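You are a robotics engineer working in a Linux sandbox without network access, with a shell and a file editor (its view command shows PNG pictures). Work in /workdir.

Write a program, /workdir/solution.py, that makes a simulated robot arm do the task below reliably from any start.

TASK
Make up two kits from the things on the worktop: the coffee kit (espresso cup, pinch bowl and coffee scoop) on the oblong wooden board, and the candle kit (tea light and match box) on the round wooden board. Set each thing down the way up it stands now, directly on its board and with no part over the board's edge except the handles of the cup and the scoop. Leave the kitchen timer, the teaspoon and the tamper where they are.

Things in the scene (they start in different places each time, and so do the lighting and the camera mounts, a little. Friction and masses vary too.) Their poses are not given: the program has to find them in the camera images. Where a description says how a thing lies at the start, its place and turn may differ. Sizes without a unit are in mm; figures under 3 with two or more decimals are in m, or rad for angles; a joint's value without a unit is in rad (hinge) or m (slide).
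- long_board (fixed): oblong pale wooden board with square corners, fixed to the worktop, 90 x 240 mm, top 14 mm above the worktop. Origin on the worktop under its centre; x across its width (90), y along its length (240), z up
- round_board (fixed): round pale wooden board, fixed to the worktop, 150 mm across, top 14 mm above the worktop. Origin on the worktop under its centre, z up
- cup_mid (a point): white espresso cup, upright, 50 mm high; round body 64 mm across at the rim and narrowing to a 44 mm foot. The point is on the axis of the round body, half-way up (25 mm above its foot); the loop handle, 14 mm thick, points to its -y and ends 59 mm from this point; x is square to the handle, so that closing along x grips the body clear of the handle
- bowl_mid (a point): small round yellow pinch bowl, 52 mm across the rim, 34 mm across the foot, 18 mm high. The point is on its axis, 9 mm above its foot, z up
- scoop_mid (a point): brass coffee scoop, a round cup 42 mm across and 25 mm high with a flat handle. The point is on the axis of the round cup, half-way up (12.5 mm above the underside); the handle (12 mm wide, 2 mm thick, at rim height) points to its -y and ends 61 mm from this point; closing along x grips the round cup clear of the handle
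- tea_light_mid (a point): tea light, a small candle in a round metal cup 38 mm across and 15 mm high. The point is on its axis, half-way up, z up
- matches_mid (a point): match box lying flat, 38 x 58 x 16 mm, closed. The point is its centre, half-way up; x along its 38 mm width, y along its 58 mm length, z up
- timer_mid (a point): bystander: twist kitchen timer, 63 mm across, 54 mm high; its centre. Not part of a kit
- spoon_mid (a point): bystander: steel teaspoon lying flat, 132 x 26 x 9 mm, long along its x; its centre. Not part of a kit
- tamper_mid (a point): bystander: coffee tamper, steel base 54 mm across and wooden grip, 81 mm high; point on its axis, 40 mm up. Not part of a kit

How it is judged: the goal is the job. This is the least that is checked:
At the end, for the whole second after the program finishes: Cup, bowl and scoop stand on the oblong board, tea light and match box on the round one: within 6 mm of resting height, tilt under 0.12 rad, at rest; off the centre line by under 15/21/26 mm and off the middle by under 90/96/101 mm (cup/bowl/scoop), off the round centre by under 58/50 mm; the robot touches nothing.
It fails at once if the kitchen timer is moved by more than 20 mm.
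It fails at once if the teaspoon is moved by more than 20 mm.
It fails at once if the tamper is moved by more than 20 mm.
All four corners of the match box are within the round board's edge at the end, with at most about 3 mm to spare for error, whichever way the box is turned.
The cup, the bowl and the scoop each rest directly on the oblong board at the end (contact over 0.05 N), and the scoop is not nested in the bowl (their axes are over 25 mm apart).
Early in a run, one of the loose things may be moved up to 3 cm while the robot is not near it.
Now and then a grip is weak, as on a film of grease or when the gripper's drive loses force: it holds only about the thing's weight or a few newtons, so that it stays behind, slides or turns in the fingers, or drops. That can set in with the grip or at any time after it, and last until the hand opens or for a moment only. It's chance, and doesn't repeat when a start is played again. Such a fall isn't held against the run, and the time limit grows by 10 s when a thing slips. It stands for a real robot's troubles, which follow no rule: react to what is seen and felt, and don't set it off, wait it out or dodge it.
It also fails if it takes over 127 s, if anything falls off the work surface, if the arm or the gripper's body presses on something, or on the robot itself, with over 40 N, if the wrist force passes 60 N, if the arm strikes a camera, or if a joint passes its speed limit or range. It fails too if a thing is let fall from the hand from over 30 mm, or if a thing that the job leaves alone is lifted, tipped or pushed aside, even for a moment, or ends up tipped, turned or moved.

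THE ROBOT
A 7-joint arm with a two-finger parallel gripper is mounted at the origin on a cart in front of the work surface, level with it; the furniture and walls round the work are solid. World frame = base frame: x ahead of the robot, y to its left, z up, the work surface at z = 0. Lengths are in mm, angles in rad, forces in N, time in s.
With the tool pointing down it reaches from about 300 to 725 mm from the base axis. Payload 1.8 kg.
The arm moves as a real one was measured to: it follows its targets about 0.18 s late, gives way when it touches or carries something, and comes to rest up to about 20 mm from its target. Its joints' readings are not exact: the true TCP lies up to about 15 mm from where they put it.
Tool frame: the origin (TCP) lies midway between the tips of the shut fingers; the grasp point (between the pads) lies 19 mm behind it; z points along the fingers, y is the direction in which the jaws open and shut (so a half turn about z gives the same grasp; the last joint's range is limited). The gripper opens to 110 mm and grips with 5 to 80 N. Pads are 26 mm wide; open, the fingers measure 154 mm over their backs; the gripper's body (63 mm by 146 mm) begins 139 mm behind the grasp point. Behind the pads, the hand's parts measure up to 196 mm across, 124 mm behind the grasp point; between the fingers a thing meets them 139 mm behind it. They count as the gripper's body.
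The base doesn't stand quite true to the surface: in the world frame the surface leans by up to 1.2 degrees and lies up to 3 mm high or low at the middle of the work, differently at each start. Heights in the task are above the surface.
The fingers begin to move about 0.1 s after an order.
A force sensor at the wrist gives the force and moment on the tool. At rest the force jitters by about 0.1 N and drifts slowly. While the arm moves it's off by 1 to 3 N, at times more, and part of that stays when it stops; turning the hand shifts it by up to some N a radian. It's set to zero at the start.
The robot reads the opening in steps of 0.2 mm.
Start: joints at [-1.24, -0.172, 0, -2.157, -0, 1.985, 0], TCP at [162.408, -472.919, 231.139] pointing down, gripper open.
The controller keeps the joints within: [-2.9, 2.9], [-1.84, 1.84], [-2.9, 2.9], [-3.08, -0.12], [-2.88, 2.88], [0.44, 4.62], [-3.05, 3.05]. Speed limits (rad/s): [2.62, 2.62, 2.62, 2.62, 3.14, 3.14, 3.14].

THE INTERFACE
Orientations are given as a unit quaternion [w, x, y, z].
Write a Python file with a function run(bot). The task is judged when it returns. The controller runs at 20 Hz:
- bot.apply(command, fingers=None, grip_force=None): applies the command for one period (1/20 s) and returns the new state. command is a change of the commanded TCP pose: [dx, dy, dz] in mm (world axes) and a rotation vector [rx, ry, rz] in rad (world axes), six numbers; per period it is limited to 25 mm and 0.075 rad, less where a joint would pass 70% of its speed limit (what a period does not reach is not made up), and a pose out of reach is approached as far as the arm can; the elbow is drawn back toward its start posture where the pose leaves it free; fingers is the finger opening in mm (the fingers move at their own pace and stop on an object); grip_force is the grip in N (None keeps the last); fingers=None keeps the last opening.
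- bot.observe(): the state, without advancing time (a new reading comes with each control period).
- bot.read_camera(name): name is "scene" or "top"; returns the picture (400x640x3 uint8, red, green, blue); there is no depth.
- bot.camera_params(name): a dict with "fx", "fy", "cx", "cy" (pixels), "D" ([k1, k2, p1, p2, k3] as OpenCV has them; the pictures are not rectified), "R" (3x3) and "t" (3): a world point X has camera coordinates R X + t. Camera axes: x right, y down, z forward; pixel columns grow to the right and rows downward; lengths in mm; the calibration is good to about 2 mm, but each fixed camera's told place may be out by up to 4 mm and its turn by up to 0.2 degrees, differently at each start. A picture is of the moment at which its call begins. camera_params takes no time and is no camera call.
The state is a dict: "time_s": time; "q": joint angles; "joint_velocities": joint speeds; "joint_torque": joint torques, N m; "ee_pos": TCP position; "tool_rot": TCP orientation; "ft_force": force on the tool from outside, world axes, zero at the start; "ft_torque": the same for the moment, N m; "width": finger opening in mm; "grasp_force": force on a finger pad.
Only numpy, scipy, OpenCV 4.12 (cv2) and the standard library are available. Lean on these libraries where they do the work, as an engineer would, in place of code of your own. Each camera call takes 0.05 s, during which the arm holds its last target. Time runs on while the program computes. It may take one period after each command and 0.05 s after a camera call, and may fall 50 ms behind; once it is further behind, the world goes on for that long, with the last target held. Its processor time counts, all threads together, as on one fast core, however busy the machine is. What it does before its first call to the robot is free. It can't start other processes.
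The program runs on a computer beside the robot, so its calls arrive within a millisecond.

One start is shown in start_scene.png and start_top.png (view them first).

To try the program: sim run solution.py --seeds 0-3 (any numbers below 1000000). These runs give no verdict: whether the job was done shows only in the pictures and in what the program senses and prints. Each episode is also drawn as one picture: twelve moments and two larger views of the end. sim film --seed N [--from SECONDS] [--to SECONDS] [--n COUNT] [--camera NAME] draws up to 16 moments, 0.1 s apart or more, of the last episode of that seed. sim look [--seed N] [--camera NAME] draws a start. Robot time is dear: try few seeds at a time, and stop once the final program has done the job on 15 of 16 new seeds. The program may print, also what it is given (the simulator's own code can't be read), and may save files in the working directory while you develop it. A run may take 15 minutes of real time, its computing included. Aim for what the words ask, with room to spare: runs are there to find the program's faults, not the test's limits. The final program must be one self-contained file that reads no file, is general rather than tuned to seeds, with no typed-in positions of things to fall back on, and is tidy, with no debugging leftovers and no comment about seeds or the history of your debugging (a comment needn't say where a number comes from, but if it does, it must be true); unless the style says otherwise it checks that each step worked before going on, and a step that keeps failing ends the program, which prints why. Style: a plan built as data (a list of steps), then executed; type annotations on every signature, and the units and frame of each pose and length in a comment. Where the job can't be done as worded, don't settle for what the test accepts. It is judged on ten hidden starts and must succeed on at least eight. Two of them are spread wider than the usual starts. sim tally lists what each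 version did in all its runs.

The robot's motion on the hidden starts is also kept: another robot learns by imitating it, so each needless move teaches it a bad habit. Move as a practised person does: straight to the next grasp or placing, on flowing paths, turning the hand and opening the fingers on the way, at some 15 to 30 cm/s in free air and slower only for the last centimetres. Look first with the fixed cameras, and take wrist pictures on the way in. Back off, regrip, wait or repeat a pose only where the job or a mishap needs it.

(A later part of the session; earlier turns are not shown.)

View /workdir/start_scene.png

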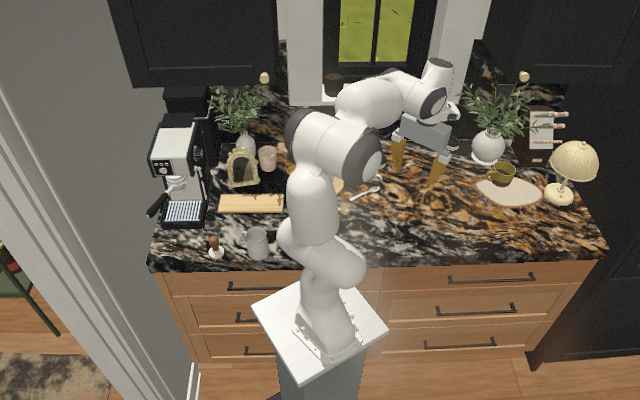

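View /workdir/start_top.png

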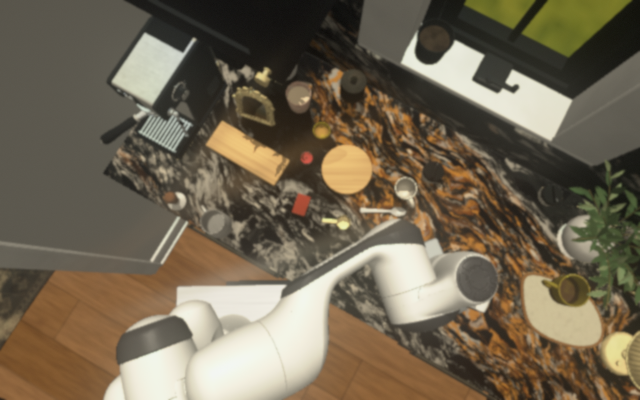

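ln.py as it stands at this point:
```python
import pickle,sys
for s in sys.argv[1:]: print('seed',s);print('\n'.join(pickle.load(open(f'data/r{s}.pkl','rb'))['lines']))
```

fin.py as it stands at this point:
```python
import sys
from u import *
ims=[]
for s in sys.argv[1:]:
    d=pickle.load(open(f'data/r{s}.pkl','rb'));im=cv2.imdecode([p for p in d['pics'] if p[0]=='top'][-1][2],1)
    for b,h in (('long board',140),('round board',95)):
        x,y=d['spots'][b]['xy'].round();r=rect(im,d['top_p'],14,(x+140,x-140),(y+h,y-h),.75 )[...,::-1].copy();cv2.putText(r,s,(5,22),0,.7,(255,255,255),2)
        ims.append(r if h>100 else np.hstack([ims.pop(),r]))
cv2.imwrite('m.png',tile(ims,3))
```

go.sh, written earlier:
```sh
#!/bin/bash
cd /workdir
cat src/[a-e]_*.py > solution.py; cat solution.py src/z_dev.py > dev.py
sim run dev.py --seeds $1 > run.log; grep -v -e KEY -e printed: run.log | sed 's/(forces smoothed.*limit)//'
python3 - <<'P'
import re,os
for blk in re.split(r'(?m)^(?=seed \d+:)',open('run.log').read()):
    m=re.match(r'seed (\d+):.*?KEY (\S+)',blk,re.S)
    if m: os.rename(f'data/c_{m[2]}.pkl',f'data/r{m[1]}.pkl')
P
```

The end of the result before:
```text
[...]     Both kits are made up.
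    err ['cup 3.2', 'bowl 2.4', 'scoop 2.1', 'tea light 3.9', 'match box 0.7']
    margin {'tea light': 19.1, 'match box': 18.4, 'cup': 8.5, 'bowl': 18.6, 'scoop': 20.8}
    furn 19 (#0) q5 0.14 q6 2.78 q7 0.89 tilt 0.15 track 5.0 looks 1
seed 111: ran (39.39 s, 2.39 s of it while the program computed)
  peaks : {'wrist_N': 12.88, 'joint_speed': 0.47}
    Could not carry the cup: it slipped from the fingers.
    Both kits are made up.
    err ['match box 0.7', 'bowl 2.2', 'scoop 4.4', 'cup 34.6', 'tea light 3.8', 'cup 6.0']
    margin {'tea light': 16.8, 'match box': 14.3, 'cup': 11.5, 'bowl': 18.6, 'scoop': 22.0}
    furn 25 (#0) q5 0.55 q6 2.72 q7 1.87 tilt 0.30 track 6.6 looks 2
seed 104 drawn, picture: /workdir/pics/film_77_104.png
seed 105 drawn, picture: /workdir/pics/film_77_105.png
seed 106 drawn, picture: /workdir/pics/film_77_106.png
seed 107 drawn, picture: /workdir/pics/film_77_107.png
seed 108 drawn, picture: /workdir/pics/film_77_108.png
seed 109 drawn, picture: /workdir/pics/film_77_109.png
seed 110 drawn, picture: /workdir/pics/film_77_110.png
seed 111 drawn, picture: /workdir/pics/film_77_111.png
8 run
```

```bash
cd /workdir && cat src/a_model.py src/b_calib.py
```

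```bash
cd /workdir && cat src/c_vision.py
```

```bash
cd /workdir && cat src/d_plan.py
```

```bash
cd /workdir && cat src/e_run.py
```

```bash
cd /workdir && cat src/z_dev.py go.sh; python3 ln.py 105; python3 fin.py 104 105 106 107 108 109 110 111
```

```text
"""Make up a coffee kit and a candle kit on two boards with a 7-joint arm.

Lengths are in mm, angles in rad, forces in N and times in s. Positions are in the world
(base) frame unless a comment names another frame; a "height" is measured up from the
worktop, and a "yaw" turns about world z, from world x.

The top camera finds the things. Both cameras watch the wrist and the hand, and together
with every touch of the worktop this calibrates the joints' readings against the cameras.
The plan is a list of steps. It is made anew after each delivery or mishap, from what has
been seen by then.
"""
from __future__ import annotations

import contextlib
import functools
import itertools
from collections import Counter
from dataclasses import dataclass, replace
from typing import Any, Callable, Iterator

import cv2
import numpy as np
from scipy import linalg, ndimage
from scipy.spatial.transform import Rotation

cv2.setNumThreads(1)
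Array = np.ndarray


class Mishap(Exception):
    """A step did not work, and the plan has to be made anew."""


class WeakGrip(Mishap):
    """The grip gave way while the thing still stood where it was."""


class Slipped(Mishap):
    """The thing is no longer between the fingers."""


class Failure(Exception):
    """The job cannot go on."""


# ------------------------------------------------------------------------------ the robot

PERIOD = 0.05  # s
LAG = 0.175  # s by which the arm follows its target
# Modified Denavit-Hartenberg rows (a mm, d mm, alpha rad): seven links, then the tool.
DH = [(0, 333, 0), (0, 0, -np.pi / 2), (0, 316, np.pi / 2), (82.5, 0, np.pi / 2),
      (-82.5, 384, -np.pi / 2), (0, 0, np.pi / 2), (88, 0, np.pi / 2), (0, 348.3, 0)]
WRIST, TOOL = 5, 7  # rows of DH
START_JOINTS = np.array([-1.24, -0.172, 0, -2.157, 0, 1.985, 0])  # rad, the first target
# The robot as capsules: (row of DH, one end, other end, radius), mm in that link's frame.
ARM_CAPSULES = [
    (0, (0, 0, -333), (0, 0, 0), 68), (1, (0, 0, -72), (0, 0, 72), 62),
    (2, (0, 0, -316), (0, 0, -70), 60), (2, (0, 0, -70), (82, 55, 0), 58),
    (3, (0, 0, -60), (0, 0, 60), 58), (3, (0, 0, 50), (-82, 80, 0), 58),
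    (4, (0, 0, -290), (0, 5, -215), 58), (4, (0, 25, -205), (0, 85, -110), 44),
    (4, (0, 85, -110), (0, 85, 0), 42), (4, (0, 80, 0), (0, -12, 0), 54),
    (5, (0, 0, 12), (88, 0, 0), 48), (6, (0, 0, -52), (0, 0, 80), 47),
    (7, (55, 28, -262), (28, 55, -262), 32)]
HAND_CAPSULES = [(7, (0, -55, -195), (0, 55, -195), 48),
                 (7, (0, 62, -140), (0, 38, -12), 30), (7, (0, -62, -140), (0, -38, -12), 30)]
PAD_HALF_WIDTH = 13.0  # mm along tool x
FINGER_BACK = (0, 25, 45, 70, 118)  # mm behind the tip, along tool z ...
FINGER_THICKNESS = (3, 16.5, 25, 34.5, 41)  # ... and the finger's thickness there, mm along tool y


def link_frames(q: Array) -> Array:
    """The 4x4 world poses (mm) of the seven links and the tool at joint angles q (rad)."""
    pose, frames = np.eye(4), []
    for (a, d, alpha), angle in zip(DH, [*q, 0.0]):
        c, s, ca, sa = np.cos(angle), np.sin(angle), np.cos(alpha), np.sin(alpha)
        pose = pose @ np.array([[c, -s, 0, a], [s * ca, c * ca, -sa, -sa * d],
                                [s * sa, c * sa, ca, ca * d], [0, 0, 0, 1]])
        frames.append(pose)
    return np.array(frames)


def to_world(frame: Array, points: Any) -> Array:
    """Points (mm) given in a link's frame, in the world frame."""
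    return np.asarray(points, float) @ frame[:3, :3].T + frame[:3, 3]


def heading(yaw: Any) -> Array:
    """Unit vectors in the world's xy plane."""
    return np.stack([np.cos(yaw), np.sin(yaw)], -1)


RING = heading(np.arange(16) * np.pi / 8)


def distance(a: Array, b: Array) -> float:
    """The horizontal distance (mm) between two points or hand poses."""
    return float(np.hypot(*(a[:2] - b[:2])))


def wrap(angle: Any, period: float = 2 * np.pi) -> Any:
    """The angle (rad) brought to within half a period of zero."""
    return (angle + period / 2) % period - period / 2


# --------------------------------------------------------------- cameras and calibration

class Camera:
    """A fixed camera, by its told calibration."""

    def __init__(self, name: str, params: dict[str, Any]) -> None:
        self.name = name
        self.rotation, self.translation = np.array(params["R"]), np.array(params["t"])
        self.matrix = np.array([[params["fx"], 0, params["cx"]],
                                [0, params["fy"], params["cy"]], [0, 0, 1]])
        self.distortion = np.array(params["D"], float)
        self.centre = -self.rotation.T @ self.translation  # mm, world

    def project(self, points: Array) -> Array:
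        """Pixels (column, row) of world points (mm)."""
        local = np.reshape(points, (-1, 3)) @ self.rotation.T + self.translation
        pixels, _ = cv2.projectPoints(local, np.zeros(3), np.zeros(3), self.matrix,
                                      self.distortion)
        return pixels.reshape(*np.shape(points)[:-1], 2)

    def along_ray(self, points: Array, z: float) -> Array:
        """World xy (mm) where the lines of sight through world points meet the level z."""
        rays = points - self.centre
        return self.centre[:2] + rays[..., :2] * (z - self.centre[2]) / rays[..., 2:]

    def hidden(self, points: Array, frames: Array, margin: float = 0.0,
               capsules: list[tuple] = ARM_CAPSULES + HAND_CAPSULES) -> Array:
        """Which world points (mm) lie behind the robot's capsules, grown by margin (mm)."""
        rays = points - self.centre
        rays /= np.linalg.norm(rays, axis=-1, keepdims=True)
        balls = np.concatenate([np.linspace(*to_world(frames[link], [a, b]), 8)
                                for link, a, b, _ in capsules]) - self.centre
        radii = np.repeat([capsule[3] + margin for capsule in capsules], 8)
        return (rays @ balls.T > np.sqrt((balls ** 2).sum(1) - radii ** 2)).any(-1)


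def sample(image: Array, pixels: Array) -> Array:
    """The image's values at a 2-D array of pixels (column, row)."""
    return cv2.remap(image, pixels.astype(np.float32), None, cv2.INTER_LINEAR,
                     borderMode=cv2.BORDER_REPLICATE)


def hand_parts(opening: float) -> list[Array]:
    """Corners (mm, tool frame) of the hand's convex parts: body, finger mounts, fingers."""
    parts = [np.array(list(itertools.product((-24, 24), (-72.3, 72.3), (-229.3, -156.8))))]
    mount = np.array(list(itertools.product((-13.7, 13.7), (11, 42.3), (-142.5, -118))))
    finger = np.array([(x, y, -back) for back, thick in zip(FINGER_BACK, FINGER_THICKNESS)
                       for x in (-PAD_HALF_WIDTH, PAD_HALF_WIDTH) for y in (0, thick)])
    return parts + [(part + [0, opening / 2, 0]) * [1, side, 1]
                    for part in (mount, finger) for side in (1, -1)]


def wrist_cap() -> Array:
    """The slanted rim of the dark cap on top of the wrist (mm, the wrist link's frame)."""
    cos, sin = heading(np.linspace(0, 2 * np.pi, 48, endpoint=False)).T
    return np.c_[87.4 + 33.1 * cos, 72.2 - 7.0 * cos, 33.1 * sin]


class Calibration:
    """A Kalman filter over the errors of the joints' readings, the cameras and the worktop.

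    It defines the work frame, in which all planning is done: x and y are world coordinates
    as the top camera sees them, and z is the height above the worktop (mm).
    """

    JOINTS = slice(0, 7)  # rad, true angle less reading
    CAMERA = {"top": slice(7, 13), "scene": slice(13, 19)}  # shift (mm), turn (rad); world
    PLANE = slice(19, 22)  # the worktop's world z (mm) at MIDDLE and its slopes along x and y
    MIDDLE = np.array([450.0, -250.0])  # mm, world
    USUAL_JOINT_ERROR = np.array([-0.4, 5.5, 0.6, 0.7, 16.5, -13.2, -40.0]) / 1000  # rad

    def __init__(self, top: Camera) -> None:
        self.top = top
        self.error = np.r_[self.USUAL_JOINT_ERROR, np.zeros(15)]
        camera = [2.5] * 3 + [0.002] * 3
        self.spread = np.r_[[0.0025] * 6, 0.01, camera, camera, 2.5, 0.012, 0.012]
        self.covariance = np.diag(self.spread ** 2)

    def frames(self, q: Array) -> Array:
        """The links' true world poses for the joint readings q (rad)."""
        return link_frames(q + self.error[self.JOINTS])

    def lean(self) -> Rotation:
        """The turn from the work frame's axes to the world's."""
        _, slope_x, slope_y = self.error[self.PLANE]
        return Rotation.from_rotvec([slope_y, -slope_x, 0])

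    def height(self, points: Array) -> Array:
        """Heights (mm) of world points above the worktop."""
        level, *slope = self.error[self.PLANE]
        return points[..., 2] - level - (points[..., :2] - self.MIDDLE) @ slope

    def misplacement(self, camera: Camera, points: Array) -> Array:
        """By how much (mm, world) the camera's told calibration misplaces world points."""
        shift, turn = self.error[self.CAMERA[camera.name]].reshape(2, 3)
        return shift + np.cross(turn, points - camera.centre)

    def pixels(self, camera: Camera, points: Array) -> Array:
        """Where true world points (mm) appear in the camera."""
        return camera.project(points + self.misplacement(camera, points))

    def work_from_world(self, point: Array) -> Array:
        """A true world point (mm) in the work frame."""
        height = self.height(point)
        seen = point + self.misplacement(self.top, point)
        return np.r_[self.top.along_ray(seen, height), height]

    def world_from_work(self, points: Array) -> Array:
        """Points of the work frame (mm) as true world points."""
        on_ray = points - self.misplacement(self.top, points)
        rays = points - self.top.centre
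        return on_ray + rays * ((points[..., 2] - self.height(on_ray)) / rays[..., 2])[..., None]

    def linearise(self, quantity: Callable[[], Array]) -> tuple[Array, Array]:
        """A quantity's value at the estimated errors, and its derivative by them."""
        estimate, value, columns = self.error, quantity(), []
        for nudge in np.diag(0.1 * self.spread):
            self.error = estimate + nudge
            columns.append((quantity() - value) / nudge.sum())
        self.error = estimate
        return value, np.array(columns).T

    def height_doubt(self, q: Array, xy: Array) -> float:
        """How far (mm) the TCP's height may be out at xy (mm), judged from readings q (rad)."""
        _, jacobian = self.linearise(lambda: self.height(np.r_[xy, self.frames(q)[TOOL, 2, 3]]))
        return 4.0 + 2.5 * float(np.sqrt(jacobian @ self.covariance @ jacobian))

    def update(self, misfit: Callable[[], Array], noise: Array) -> bool:
        """Take in a measurement whose misfit should be zero, unless it is implausible."""
        residual, jacobian = self.linearise(misfit)
        weight = linalg.inv(jacobian @ self.covariance @ jacobian.T + noise)
        if residual @ weight @ residual > 20:
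            return False
        gain = self.covariance @ jacobian.T @ weight
        self.error = self.error - gain @ residual
        self.covariance = self.covariance - gain @ jacobian @ self.covariance
        return True

    def use_touch(self, q: Array, height: float) -> None:
        """At the joint readings q (rad) the TCP was felt to be at this height (mm)."""
        self.update(lambda: self.height(self.frames(q)[TOOL:, :3, 3]) - height, np.eye(1))

    def use_outline(self, camera: Camera, image: Array, q: Array, link: int,
                    parts: list[Array]) -> bool:
        """Find the outline of a link's convex parts (mm, its frame) in a picture taken at q."""
        frames = self.frames(q)
        points, pixels, normals = self.outline(camera, frames[link], parts)
        nearer = [capsule for capsule in ARM_CAPSULES if link == TOOL or capsule[0] < WRIST]
        seen = ~camera.hidden(to_world(frames[link], points), frames, 5, nearer)
        if seen.sum() < 40:
            return False
        found = outline_shift(image, pixels[seen], normals[seen], dark=link == WRIST)
        if found is None:
            return False
        middle = points[seen].mean(0)
        pixel = self.pixels(camera, to_world(frames[link], middle)) + found[0]
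        return self.update(
            lambda: self.pixels(camera, to_world(self.frames(q)[link], middle)) - pixel, found[1])

    def outline(self, camera: Camera, frame: Array, parts: list[Array]) -> list[Array]:
        """The parts' joint silhouette: points (mm, link frame), pixels and outward normals."""
        corners = [self.pixels(camera, to_world(frame, part)).astype(np.float32) for part in parts]
        hulls = [cv2.convexHull(pixels, returnPoints=False)[:, 0] for pixels in corners]
        rows = []
        for part, pixels, hull in zip(parts, corners, hulls):
            others = [other[ring] for other, ring in zip(corners, hulls) if other is not pixels]
            for a, b in zip(hull, np.roll(hull, -1)):
                side = pixels[b] - pixels[a]
                length = float(np.hypot(*side))
                count = max(round(length / 2), int(len(parts) == 1))
                for share in (np.arange(count) + 0.5) / max(count, 1):
                    pixel = pixels[a] + share * side
                    if all(cv2.pointPolygonTest(other, pixel, True) < -1.5 for other in others):
                        rows.append([*(part[a] + share * (part[b] - part[a])), *pixel,
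                                     side[1] / length, -side[0] / length])
        return np.split(np.array(rows), [3, 5], axis=1)


def outline_shift(image: Array, pixels: Array, normals: Array,
                  dark: bool) -> tuple[Array, Array] | None:
    """The shift (pixels) that lays an outline on the picture's edges, and its covariance."""
    def contrast(at: Array) -> Array:
        step = sample(image, at + 0.6 * normals) - sample(image, at - 0.6 * normals)
        grey = step.mean(-1, keepdims=True)
        return grey[..., 0] / 40 if dark else np.linalg.norm(step - 0.7 * grey, axis=-1) / 15

    shifts = np.array(list(itertools.product(np.arange(-7, 7.1, 0.7), repeat=2)))
    rough = shifts[np.tanh(contrast(pixels + shifts[:, None])).mean(1).argmax()]
    offsets = np.linspace(-1.5, 1.5, 31)
    profiles = ndimage.gaussian_filter1d(
        contrast(pixels + rough + offsets[:, None, None] * normals), 2, axis=0, mode="nearest")
    offset = offsets[profiles.argmax(0)]
    sharp = (abs(offset) < 1.35) & (profiles.max(0) > 0.25)
    if sharp.mean() < 0.6:
        return None
    normals, offset = normals[sharp], offset[sharp]
    spread = linalg.inv(normals.T @ normals + 0.01 * np.eye(2))
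    return rough + spread @ normals.T @ offset, 0.5 * spread + 0.3 ** 2 * np.eye(2)
```

```text


# ----------------------------------------------------------------------------- the things

@dataclass(frozen=True)
class Shape:
    """A thing's size (mm) in its own frame: x along its length or toward its handle, z up."""
    length: float
    width: float
    height: float
    outline_height: float  # of the outline that shows from above
    is_round: bool = True
    handle_end: float = 0.0  # from the axis
    handle_width: float = 0.0
    handle_underside: float = 0.0
    handle_height: float = 0.0


SHAPES = {
    "long board": Shape(240, 90, 14, 13, is_round=False),
    "round board": Shape(150, 150, 14, 13),
    "match box": Shape(58, 38, 16, 14, is_round=False),
    "tea light": Shape(38, 38, 15, 14),
    "bowl": Shape(52, 52, 18, 16),
    "scoop": Shape(42, 42, 25, 10, handle_end=61, handle_width=12, handle_underside=20,
                   handle_height=25),
    "cup": Shape(64, 64, 50, 48, handle_end=59, handle_width=14, handle_underside=8,
                 handle_height=42),
    "timer": Shape(63, 63, 54, 30),
    "tamper": Shape(32, 32, 81, 66),  # its grip
    "teaspoon": Shape(132, 11, 9, 5, is_round=False),  # its stem
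}
ANYTHING = Shape(90, 90, 54, 0)  # stands in for whatever may be in a blind spot
FOOT_WIDTH = {"tamper": 54.0, "teaspoon": 26.0}  # mm, where wider than the part that is matched
KITS = {"round board": ("tea light", "match box"), "long board": ("cup", "bowl", "scoop")}
BOARD_OF = {name: board for board, kit in KITS.items() for name in kit}
BYSTANDERS = ("timer", "tamper", "teaspoon")
BOARD_HEIGHT = 14.0  # mm
EDGE_SPARE = 3.0  # mm that a thing must be seen inside its board's edge


@dataclass(frozen=True)
class Spot:
    """Where a thing stands, in the work frame."""
    xy: Array  # mm, its axis or centre
    yaw: float = 0.0  # rad, of its own x
    base: float = 0.0  # mm, the height of its underside
    score: float = 0.0  # how well a picture showed it there, up to 1
    seen: float = -np.inf  # s, when the top camera last showed it there


def in_frame_of(spot: Spot, xy: Array) -> Array:
    """Points xy (mm, work frame) in the frame of a thing standing at spot."""
    return (xy - spot.xy) @ np.array([heading(spot.yaw), heading(spot.yaw + np.pi / 2)]).T


def inset(name: str, spot: Spot, xy: Array) -> Array:
    """How far (mm) points xy of the work frame lie inside a thing's outline."""
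    shape, local = SHAPES[name], abs(in_frame_of(spot, xy))
    if shape.is_round:
        return shape.width / 2 - np.linalg.norm(local, axis=-1)
    return np.minimum(shape.length / 2 - local[..., 0], shape.width / 2 - local[..., 1])


def at_height(xy: Array, height: Any) -> Array:
    """Points xy (mm) with a height (mm) as their third coordinate."""
    return np.concatenate([xy, np.broadcast_to(height, xy.shape[:-1])[..., None]], -1)


def body_outline(name: str, spot: Spot) -> Array:
    """Points (mm, work frame) round a thing's body, without its handle."""
    shape = SHAPES[name]
    local = (RING if shape.is_round else np.sign(RING.round(3))) * [shape.length, shape.width] / 2
    return spot.xy + local @ [heading(spot.yaw), heading(spot.yaw + np.pi / 2)]


def prism(spot: Spot, centre: tuple[float, float], size: tuple[float, float], rounding: float,
          heights: tuple[float, float], berth: float) -> Array:
    """An upright obstacle with rounded corners, given in mm in spot's frame, and the clearance
    (berth, mm) it should be given. Returns x, y, yaw, half sizes, rounding, bottom, top, berth
    in the work frame."""
    xy = spot.xy + centre[0] * heading(spot.yaw) + centre[1] * heading(spot.yaw + np.pi / 2)
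    return np.r_[xy, spot.yaw, np.divide(size, 2), rounding, np.add(heights, spot.base), berth]


def clearances(points: Array, prisms: Array) -> Array:
    """Signed distances (mm) from points (mm, work frame) to each prism, along a new last axis."""
    x, y, yaw, half_x, half_y, rounding, bottom, top, _ = prisms.astype(np.float32).T
    px, py, pz = np.split(points.astype(np.float32), 3, axis=-1)
    px, py = px - x, py - y
    out_x = abs(px * np.cos(yaw) + py * np.sin(yaw)) - (half_x - rounding)
    out_y = abs(py * np.cos(yaw) - px * np.sin(yaw)) - (half_y - rounding)

    def beyond(a: Array, b: Array) -> Array:
        return (np.sqrt(np.maximum(a, 0) ** 2 + np.maximum(b, 0) ** 2)
                + np.minimum(np.maximum(a, b), 0))

    return beyond(beyond(out_x, out_y) - rounding, np.maximum(bottom - pz, pz - top))


# The room's frame: origin under the robot's base, x into the worktop, y along its front edge.
ROOM = Spot(np.zeros(2), -0.54)
WORK_AREA = np.array([[225, -500], [800, 410]])  # mm, room frame, least and greatest corner
FURNITURE = np.array([
    prism(ROOM, (748, 415), (400, 600), 0, (466, 1200), 25),  # wall cabinet
    prism(ROOM, (540, 158), (40, 42), 5, (490, 534), 25),  # its knob
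    prism(ROOM, (1000, -200), (300, 1400), 0, (-50, 1200), 25),  # back wall
    prism(ROOM, (580, 525), (440, 230), 5, (-50, 305), 25),  # espresso machine
    prism(ROOM, (610, 280), (85, 130), 5, (-50, 175), 20),  # picture frame
    prism(ROOM, (730, 290), (170, 190), 80, (-50, 400), 15),  # vase of twigs
    prism(ROOM, (688, 187), (78, 78), 39, (-50, 88), 18),  # candle jar
    prism(ROOM, (790, 65), (80, 80), 40, (-50, 105), 18),  # canister
    prism(ROOM, (255, 202), (82, 100), 40, (-50, 108), 18),  # milk jug
])


# --------------------------------------------------------------------------------- vision

CELL = 2.0  # mm per pixel of a view
VIEW_HEIGHT = 20.0  # mm, of the level onto which pictures are rectified
VIEW_CORNER = np.array([100.0, -800.0])  # mm, work frame; rows run along x, columns along y
GRID = VIEW_CORNER + CELL * np.moveaxis(np.mgrid[:328, :544], 0, -1)  # mm, work frame
COARSE = 4  # pixels of a view per pixel of its coarse maps
ROOM_GRID = in_frame_of(ROOM, GRID)  # mm, room frame
FREE_WORKTOP = (((ROOM_GRID > WORK_AREA[0]) & (ROOM_GRID < WORK_AREA[1])).all(-1)
                & (clearances(at_height(GRID, 0.0), FURNITURE).min(-1) > 20))


def ramp(value: Array, zero: float, one: float) -> Array:
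    """A soft threshold, from 0 at the value zero to 1 at the value one."""
    return np.clip((value - zero) / (one - zero), 0, 1)


def shrink(image: Array) -> Array:
    """A view's map at the coarse scale."""
    return cv2.resize(image, None, fx=1 / COARSE, fy=1 / COARSE, interpolation=cv2.INTER_AREA)


def enlarge(image: Array) -> Array:
    """A coarse map at a view's scale."""
    return cv2.resize(image.astype(np.float32), None, fx=COARSE, fy=COARSE)


def template(shape: Shape) -> Array:
    """Rows (x, y, z in mm, outward direction in rad, weight) along a thing's own outline."""
    radius, half = shape.width / 2, shape.length / 2
    if shape.is_round:
        gap = 0.45 if shape.handle_end else 0.08
        rows = [(*(radius * heading(angle)), shape.outline_height, angle, 1)
                for angle in np.linspace(gap, 2 * np.pi - gap, 40)]
    else:
        rows = [(x, side * radius, shape.outline_height, side * np.pi / 2, 1)
                for side in (1, -1) for x in np.linspace(3 - half, half - 3, 14)]
        rows += [(side * half, y, shape.outline_height, np.arccos(side), radius / half * 2)
                 for side in (1, -1) for y in np.linspace(3 - radius, radius - 3, 8)]
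    if shape.handle_end:
        rows += [(x, side * shape.handle_width / 2, shape.handle_height, side * np.pi / 2, 1.5)
                 for side in (1, -1) for x in np.linspace(radius + 7, shape.handle_end - 5, 7)]
    return np.array(rows)


TEMPLATES = {name: template(shape) for name, shape in SHAPES.items()}


def footprint(name: str, spot: Spot, margin: float) -> Array:
    """The mask of GRID that a thing's body covers, grown by margin (mm)."""
    corners = np.rint((body_outline(name, spot) - VIEW_CORNER)[:, ::-1] / CELL).astype(np.int32)
    mask = cv2.fillConvexPoly(np.zeros(GRID.shape[:2], np.uint8), corners, 1)
    return cv2.polylines(mask, [corners], True, 1, round(2 * margin / CELL)) > 0


class View:
    """One picture, rectified onto GRID, with the maps by which things are told apart."""

    def __init__(self, camera: Camera, image: Array, calibration: Calibration, q: Array,
                 time: float) -> None:
        self.camera, self.frames, self.time = camera, calibration.frames(q), time
        level = calibration.world_from_work(at_height(shrink(GRID), VIEW_HEIGHT))
        hidden = camera.hidden(level, self.frames)
        self.unhidden = enlarge(hidden) < 0.5
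        self.visible = FREE_WORKTOP & self.unhidden
        colour = sample(image, enlarge(calibration.pixels(camera, level)))
        # The worktop has black veins everywhere, so the darkest nearby colour is the haze.
        haze = cv2.blur(cv2.erode(shrink(colour), np.ones((25, 25))), (25, 25))
        colour = np.maximum(colour - enlarge(haze) + 10, 1)
        # Its pale veins give the white balance.
        few = colour[::3, ::3][self.visible[::3, ::3]]
        grey = few[(few.min(1) > 0.7 * few.max(1)) & (abs(few.max(1) - 120) < 65)]
        self.colour = colour / np.median(grey / grey.mean(1, keepdims=True), 0)
        red, green, blue = cv2.split(self.colour)
        self.value = np.maximum(np.maximum(red, green), blue)
        self.yellow = (2 * green - red - blue) / (self.value + 15)  # below zero for red
        self.warm = (red - blue) / (self.value + 15)
        # Edges as vectors at twice the gradient's angle, so that their polarity drops out.
        root = np.sqrt(self.colour)
        along_x, along_y = cv2.Sobel(root, -1, 0, 1), cv2.Sobel(root, -1, 1, 0)
        xx, yy, xy = (cv2.transform(a * b, np.ones((1, 3))) for a, b in
                      ((along_x, along_x), (along_y, along_y), (along_x, along_y)))
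        strength = np.sqrt(xx + yy) + 1e-3
        weight = self.unhidden / (strength * (strength + 4))
        self.edges = cv2.merge([(xx - yy) * weight, 2 * xy * weight])

    def paint(self, name: str, boards: dict[str, Spot]) -> Array:
        """A map of how well each pixel's colour suits the thing, from 0 to 1."""
        value, yellow, warm = self.value, self.yellow, self.warm
        if name in KITS:
            wood = ramp(yellow + warm, 0.2, 0.35) * ramp(warm - yellow, 0.6, 0.5)
            return wood * ramp(value, 40, 70)
        if name in ("tea light", "match box"):
            return ramp(yellow, -0.2, -0.4) * ramp(value, 25, 45)
        if name == "bowl":
            return ramp(yellow, 0.1, 0.22) * ramp(warm, 0.38, 0.52)
        if name == "scoop":
            brass = ramp(yellow, 0.03, 0.08) * ramp(warm, 0.5, 0.38) * ramp(value, 35, 60)
            for board, spot in boards.items():
                wood = footprint(board, spot, 3) & self.unhidden
                if wood.any():
                    brass[wood] *= ramp(warm[wood] - np.median(warm[wood]), -0.03, -0.1)
            return brass
        if name == "timer":
            return ramp(warm, 0.25, 0.12) * ramp(value, 80, 55) * ramp(value, 12, 22)
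        if name == "tamper":
            brown = ramp(warm, 0.25, 0.45) * ramp(abs(yellow + 0.1), 0.22, 0.14)
            return brown * ramp(cv2.blur(brown * FREE_WORKTOP, (101, 101)), 0.2, 0.1)
        neutral = ramp(warm, 0.25, 0.15) * ramp(abs(yellow), 0.2, 0.12)
        pale = 0.6 if name == "cup" else 0.3
        return neutral * (pale * ramp(value, 45, 80) + (1 - pale) * ramp(value, 140, 190))

    def shows(self, name: str, spot: Spot) -> bool:
        """Whether the robot leaves a thing at this spot in full view."""
        points = self.outline_points(name, np.array([[*spot.xy, spot.yaw]]), spot.base)[0]
        return not self.camera.hidden(points, self.frames).any()

    @staticmethod
    def outline_points(name: str, poses: Array, base: float) -> Array:
        """A thing's outline (mm, work frame) for each row (x, y, yaw) of poses."""
        x, y, z = TEMPLATES[name].T[:3, :, None]
        yaw = poses[:, 2:]
        xy = poses[:, None, :2] + x * heading(yaw) + y * heading(yaw + np.pi / 2)
        return at_height(xy, z[:, 0] + base)

    def scores(self, name: str, paint: Array, poses: Array, base: float) -> Array:
        """How well edges and colour fit a thing at each row (x mm, y mm, yaw rad) of poses."""
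        points = self.camera.along_ray(self.outline_points(name, poses, base), VIEW_HEIGHT)
        pixels = (points - VIEW_CORNER)[..., ::-1] / CELL
        direction, weight = TEMPLATES[name].T[3:]
        direction = direction + poses[:, 2:]
        outward = heading(direction)[..., ::-1] * 5 / CELL
        edge = (sample(self.edges, pixels) * heading(2 * direction)).sum(-1)
        inside, outside = sample(paint, pixels - outward), sample(paint, pixels + outward)
        fit = edge * (0.3 + 0.4 * inside) + 0.45 * inside - 0.2 * outside
        return fit @ weight / weight.sum()

    def fit(self, name: str, paint: Array, xy: Array, base: float) -> Spot:
        """The best-fitting pose of a thing near xy (mm, work frame), standing at base (mm)."""
        shape = SHAPES[name]
        turns = shape.handle_end > 0 or not shape.is_round
        steps = np.array(list(itertools.product((0, -1, 1), (0, -1, 1), (0, -1, 1)[:1 + 2 * turns])))
        yaws = np.linspace(0, 2 * np.pi if shape.handle_end else np.pi, 48 if turns else 1)
        poses = np.array([(xy[0] + x, xy[1] + y, yaw) for yaw in yaws
                          for x, y in ((0, 0), (3, 0), (-3, 0), (0, 3), (0, -3))])
        for size in (4, 3, 2, 2, 1, 1, 0.5, 0.25):
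            best = poses[self.scores(name, paint, poses, base).argmax()]
            poses = best + steps * size * [1, 1, 1.5 / shape.length]
        score = float(self.scores(name, paint, best[None], base)[0])
        spot = Spot(best[:2], float(best[2]), base, score)
        in_full_view = self.camera.name == "top" and self.shows(name, spot)
        return replace(spot, seen=self.time) if in_full_view else spot

    def likely_places(self, name: str, paint: Array, region: Array, count: int) -> Array:
        """The few points (mm, work frame) in a mask of GRID that look most like the thing."""
        shape = SHAPES[name]
        step = 2 if shape.length > 100 else 1
        reach = int((shape.length / 2 + 12) / CELL / step)
        column, row, columns, rows = cv2.boundingRect(region.astype(np.uint8))
        crop = np.s_[max(row - reach * step, 0):row + rows + reach * step:step,
                     max(column - reach * step, 0):column + columns + reach * step:step]
        around = step * CELL * np.moveaxis(np.mgrid[-reach:reach + 1, -reach:reach + 1], 0, -1)
        response = np.full(region[crop].shape, -1, np.float32)
        for yaw in np.arange(0, np.pi, np.pi if shape.is_round else 20 / shape.length):
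            depth = inset(name, Spot(np.zeros(2), yaw), around)
            inside, outside = depth > 1, (depth < -2) & (depth > -10)
            kernel = inside / inside.sum() - 0.6 * outside / outside.sum()
            response = np.maximum(response, cv2.filter2D(paint[crop], -1, np.float32(kernel)))
        if shape.is_round:
            ring = (abs(depth) < 2) / (abs(depth) < 2).sum()
            kernels = np.float32(ring[..., None] * heading(2 * np.arctan2(*around.T[::-1]).T))
            for edges, kernel in zip(cv2.split(self.edges[crop]), cv2.split(kernels)):
                response += cv2.filter2D(edges, -1, kernel)
        peaks = region[crop] & (response == cv2.dilate(response, np.ones((7, 7))))
        places = GRID[crop][peaks][np.argsort(-response[peaks])[:count]]
        return at_height(places, VIEW_HEIGHT)

    def find(self, name: str, region: Array, boards: dict[str, Spot],
             expected: Spot | None = None) -> list[Spot]:
        """Fits of a thing at the likeliest places of a mask of GRID and where it is expected."""
        shape, paint = SHAPES[name], self.paint(name, boards)
        found = [self.fit(name, paint, expected.xy, expected.base)] if expected else []
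        if not region.any():
            return found
        for place in self.likely_places(name, paint, region, 3 - len(found)):
            xy = self.camera.along_ray(place, shape.outline_height + BOARD_HEIGHT / 2)
            base = BOARD_HEIGHT * any(inset(*board, xy) > 7 - shape.width / 2
                                      for board in boards.items() if name in BOARD_OF)
            xy = self.camera.along_ray(place, shape.outline_height + base)
            found.append(self.fit(name, paint, xy, base))
        return found


class Scene:
    """What is known of the things, kept up to date from the pictures."""

    # The least scores for believing in a thing at a new place, and at its known place.
    LEAST_SCORES = {"cup": (0.62, 0.38), "bowl": (0.4, 0.22), "scoop": (0.65, 0.42),
                    "tea light": (0.66, 0.5), "match box": (0.55, 0.5),
                    "timer": (0.42, 0.42), "tamper": (0.45, 0.45), "teaspoon": (0.47, 0.4),
                    "long board": (0.45, 0.45), "round board": (0.45, 0.45)}
    SURE_SCORE = 0.66  # from which on a board or a bystander is not sought again
    LOST = 2  # misses after which a kit thing is sought all over the worktop

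    def __init__(self, bot: Any) -> None:
        self.bot = bot
        self.top, self.rear = (Camera(name, bot.camera_params(name)) for name in ("top", "scene"))
        self.calibration = Calibration(self.top)
        self.spots: dict[str, Spot] = {}
        self.misses: Counter[str] = Counter()  # clear views in a row that did not show a thing
        self.blind = GRID[::35, ::35][FREE_WORKTOP[::35, ::35]]  # mm, places not yet seen
        self.in_hand: str | None = None
        self.changed = False  # whether a kit thing has turned up, moved or gone since planning

    def picture(self, camera: Camera, links: tuple[int, ...]) -> Callable[[], View]:
        """Take a picture, calibrate on these links in it, and return the maker of its view."""
        state = self.bot.observe()
        image, q = self.bot.read_camera(camera.name).astype(np.float32), state["q"]
        if camera is self.rear:
            image = cv2.GaussianBlur(image, (0, 0), 0.6)
        for link in links:
            parts = hand_parts(state["width"]) if link == TOOL else [wrist_cap()]
            self.calibration.use_outline(camera, image, q, link, parts)
        return lambda: View(camera, image, self.calibration, q, state["time_s"])

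    def first_look(self) -> None:
        """Find the boards, and all that the arm does not hide from both cameras."""
        makers = self.picture(self.top, (WRIST,)), self.picture(self.rear, (WRIST, TOOL))
        top, rear = (make() for make in makers)
        for name in (*KITS, *BOARD_OF, *BYSTANDERS):
            self.track(name, top)
            if name in KITS and name not in self.spots:
                raise Failure(f"the {name} is not to be seen")
        self.blind = self.blind[self.top.hidden(at_height(self.blind, 0.0), top.frames)]
        under_arm = ~ndimage.minimum_filter(top.unhidden, 61)
        for name in [name for name in BOARD_OF if name not in self.spots] + ["teaspoon", "timer"]:
            self.track(name, rear, under_arm)

    def watch(self, thorough: bool) -> Iterator[None]:
        """Take a top picture and work through it, a little at each turn of the iterator. Boards
        and bystanders that were seen poorly are sought again only when being thorough."""
        view = self.picture(self.top, (WRIST,))()
        self.blind = self.blind[self.top.hidden(at_height(self.blind, 0.0), view.frames, 40)]
        doubtful = [name for name in (*KITS, *BYSTANDERS) if name not in self.spots or thorough
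                    and not (self.located(name) and self.spots[name].score > self.SURE_SCORE)]
        for name in (*BOARD_OF, *doubtful):
            if name != self.in_hand:
                yield
                self.track(name, view)

    def track(self, name: str, view: View, within: Array | bool = True) -> None:
        """Update one thing from a view, seeking it only within a mask of GRID."""
        old, region = self.spots.get(name), view.visible & within
        expected = old if name in BOARD_OF and self.misses[name] < self.LOST else None
        if expected:
            if not view.shows(name, old):
                return
            region &= footprint(name, old, 25)
        for other, spot in self.spots.items():
            may_overlap = (name in KITS) != (other in KITS) and name not in BYSTANDERS
            if other != name and other not in BYSTANDERS and not (may_overlap or self.misses[other]):
                region &= ~footprint(other, spot, 3)

        def same(spot: Spot) -> bool:
            return old is not None and distance(spot.xy, old.xy) < (6 if old.seen >= 0 else 15)

        boards = {board: self.spots[board] for board in KITS if board in self.spots}
        found = [spot for spot in view.find(name, region, boards, expected)
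                 if spot.score > self.LEAST_SCORES[name][same(spot)]
                 and (not expected or view.shows(name, spot))]
        best = max(found, key=lambda spot: spot.score + 0.05 * same(spot), default=None)
        if name not in BOARD_OF:
            if best and (old is None or best.score > old.score
                         or same(best) and old.seen < 0 <= best.seen):
                self.spots[name] = best
        elif best:
            self.changed |= not (same(best) and (self.located(name) or self.on_its_board(name)))
            clearer_before = same(best) and old.seen >= 0 and old.score > best.score
            self.spots[name] = replace(old, seen=best.seen) if clearer_before else best
            self.misses[name] = 0
        elif expected:
            self.misses[name] += 1
            self.changed = True

    def taken_spots(self) -> dict[str, Spot]:
        """The things' spots and, while a tall thing has yet to be found, the blind spots."""
        if {"cup", "scoop", "timer"} <= self.spots.keys():
            return dict(self.spots)
        return self.spots | {f"blind spot {k}": Spot(xy) for k, xy in enumerate(self.blind)}

    def expect(self, name: str, spot: Spot, lost: bool = False) -> None:
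        """Note where a thing is thought to be after the hand has had to do with it."""
        self.spots[name] = replace(spot, score=0.0, seen=-np.inf)
        self.misses[name] = self.LOST * lost
        self.in_hand = None

    def located(self, name: str) -> bool:
        """Whether the top camera has shown the thing where it is thought to be."""
        return name in self.spots and self.spots[name].seen >= 0 and not self.misses[name]

    def on_its_board(self, name: str) -> bool:
        """Whether the thing's body is thought to be wholly on its board, with room to spare."""
        if name not in self.spots:
            return False
        board, rim = BOARD_OF[name], body_outline(name, self.spots[name])
        return bool(inset(board, self.spots[board], rim).min() > EDGE_SPARE)
```

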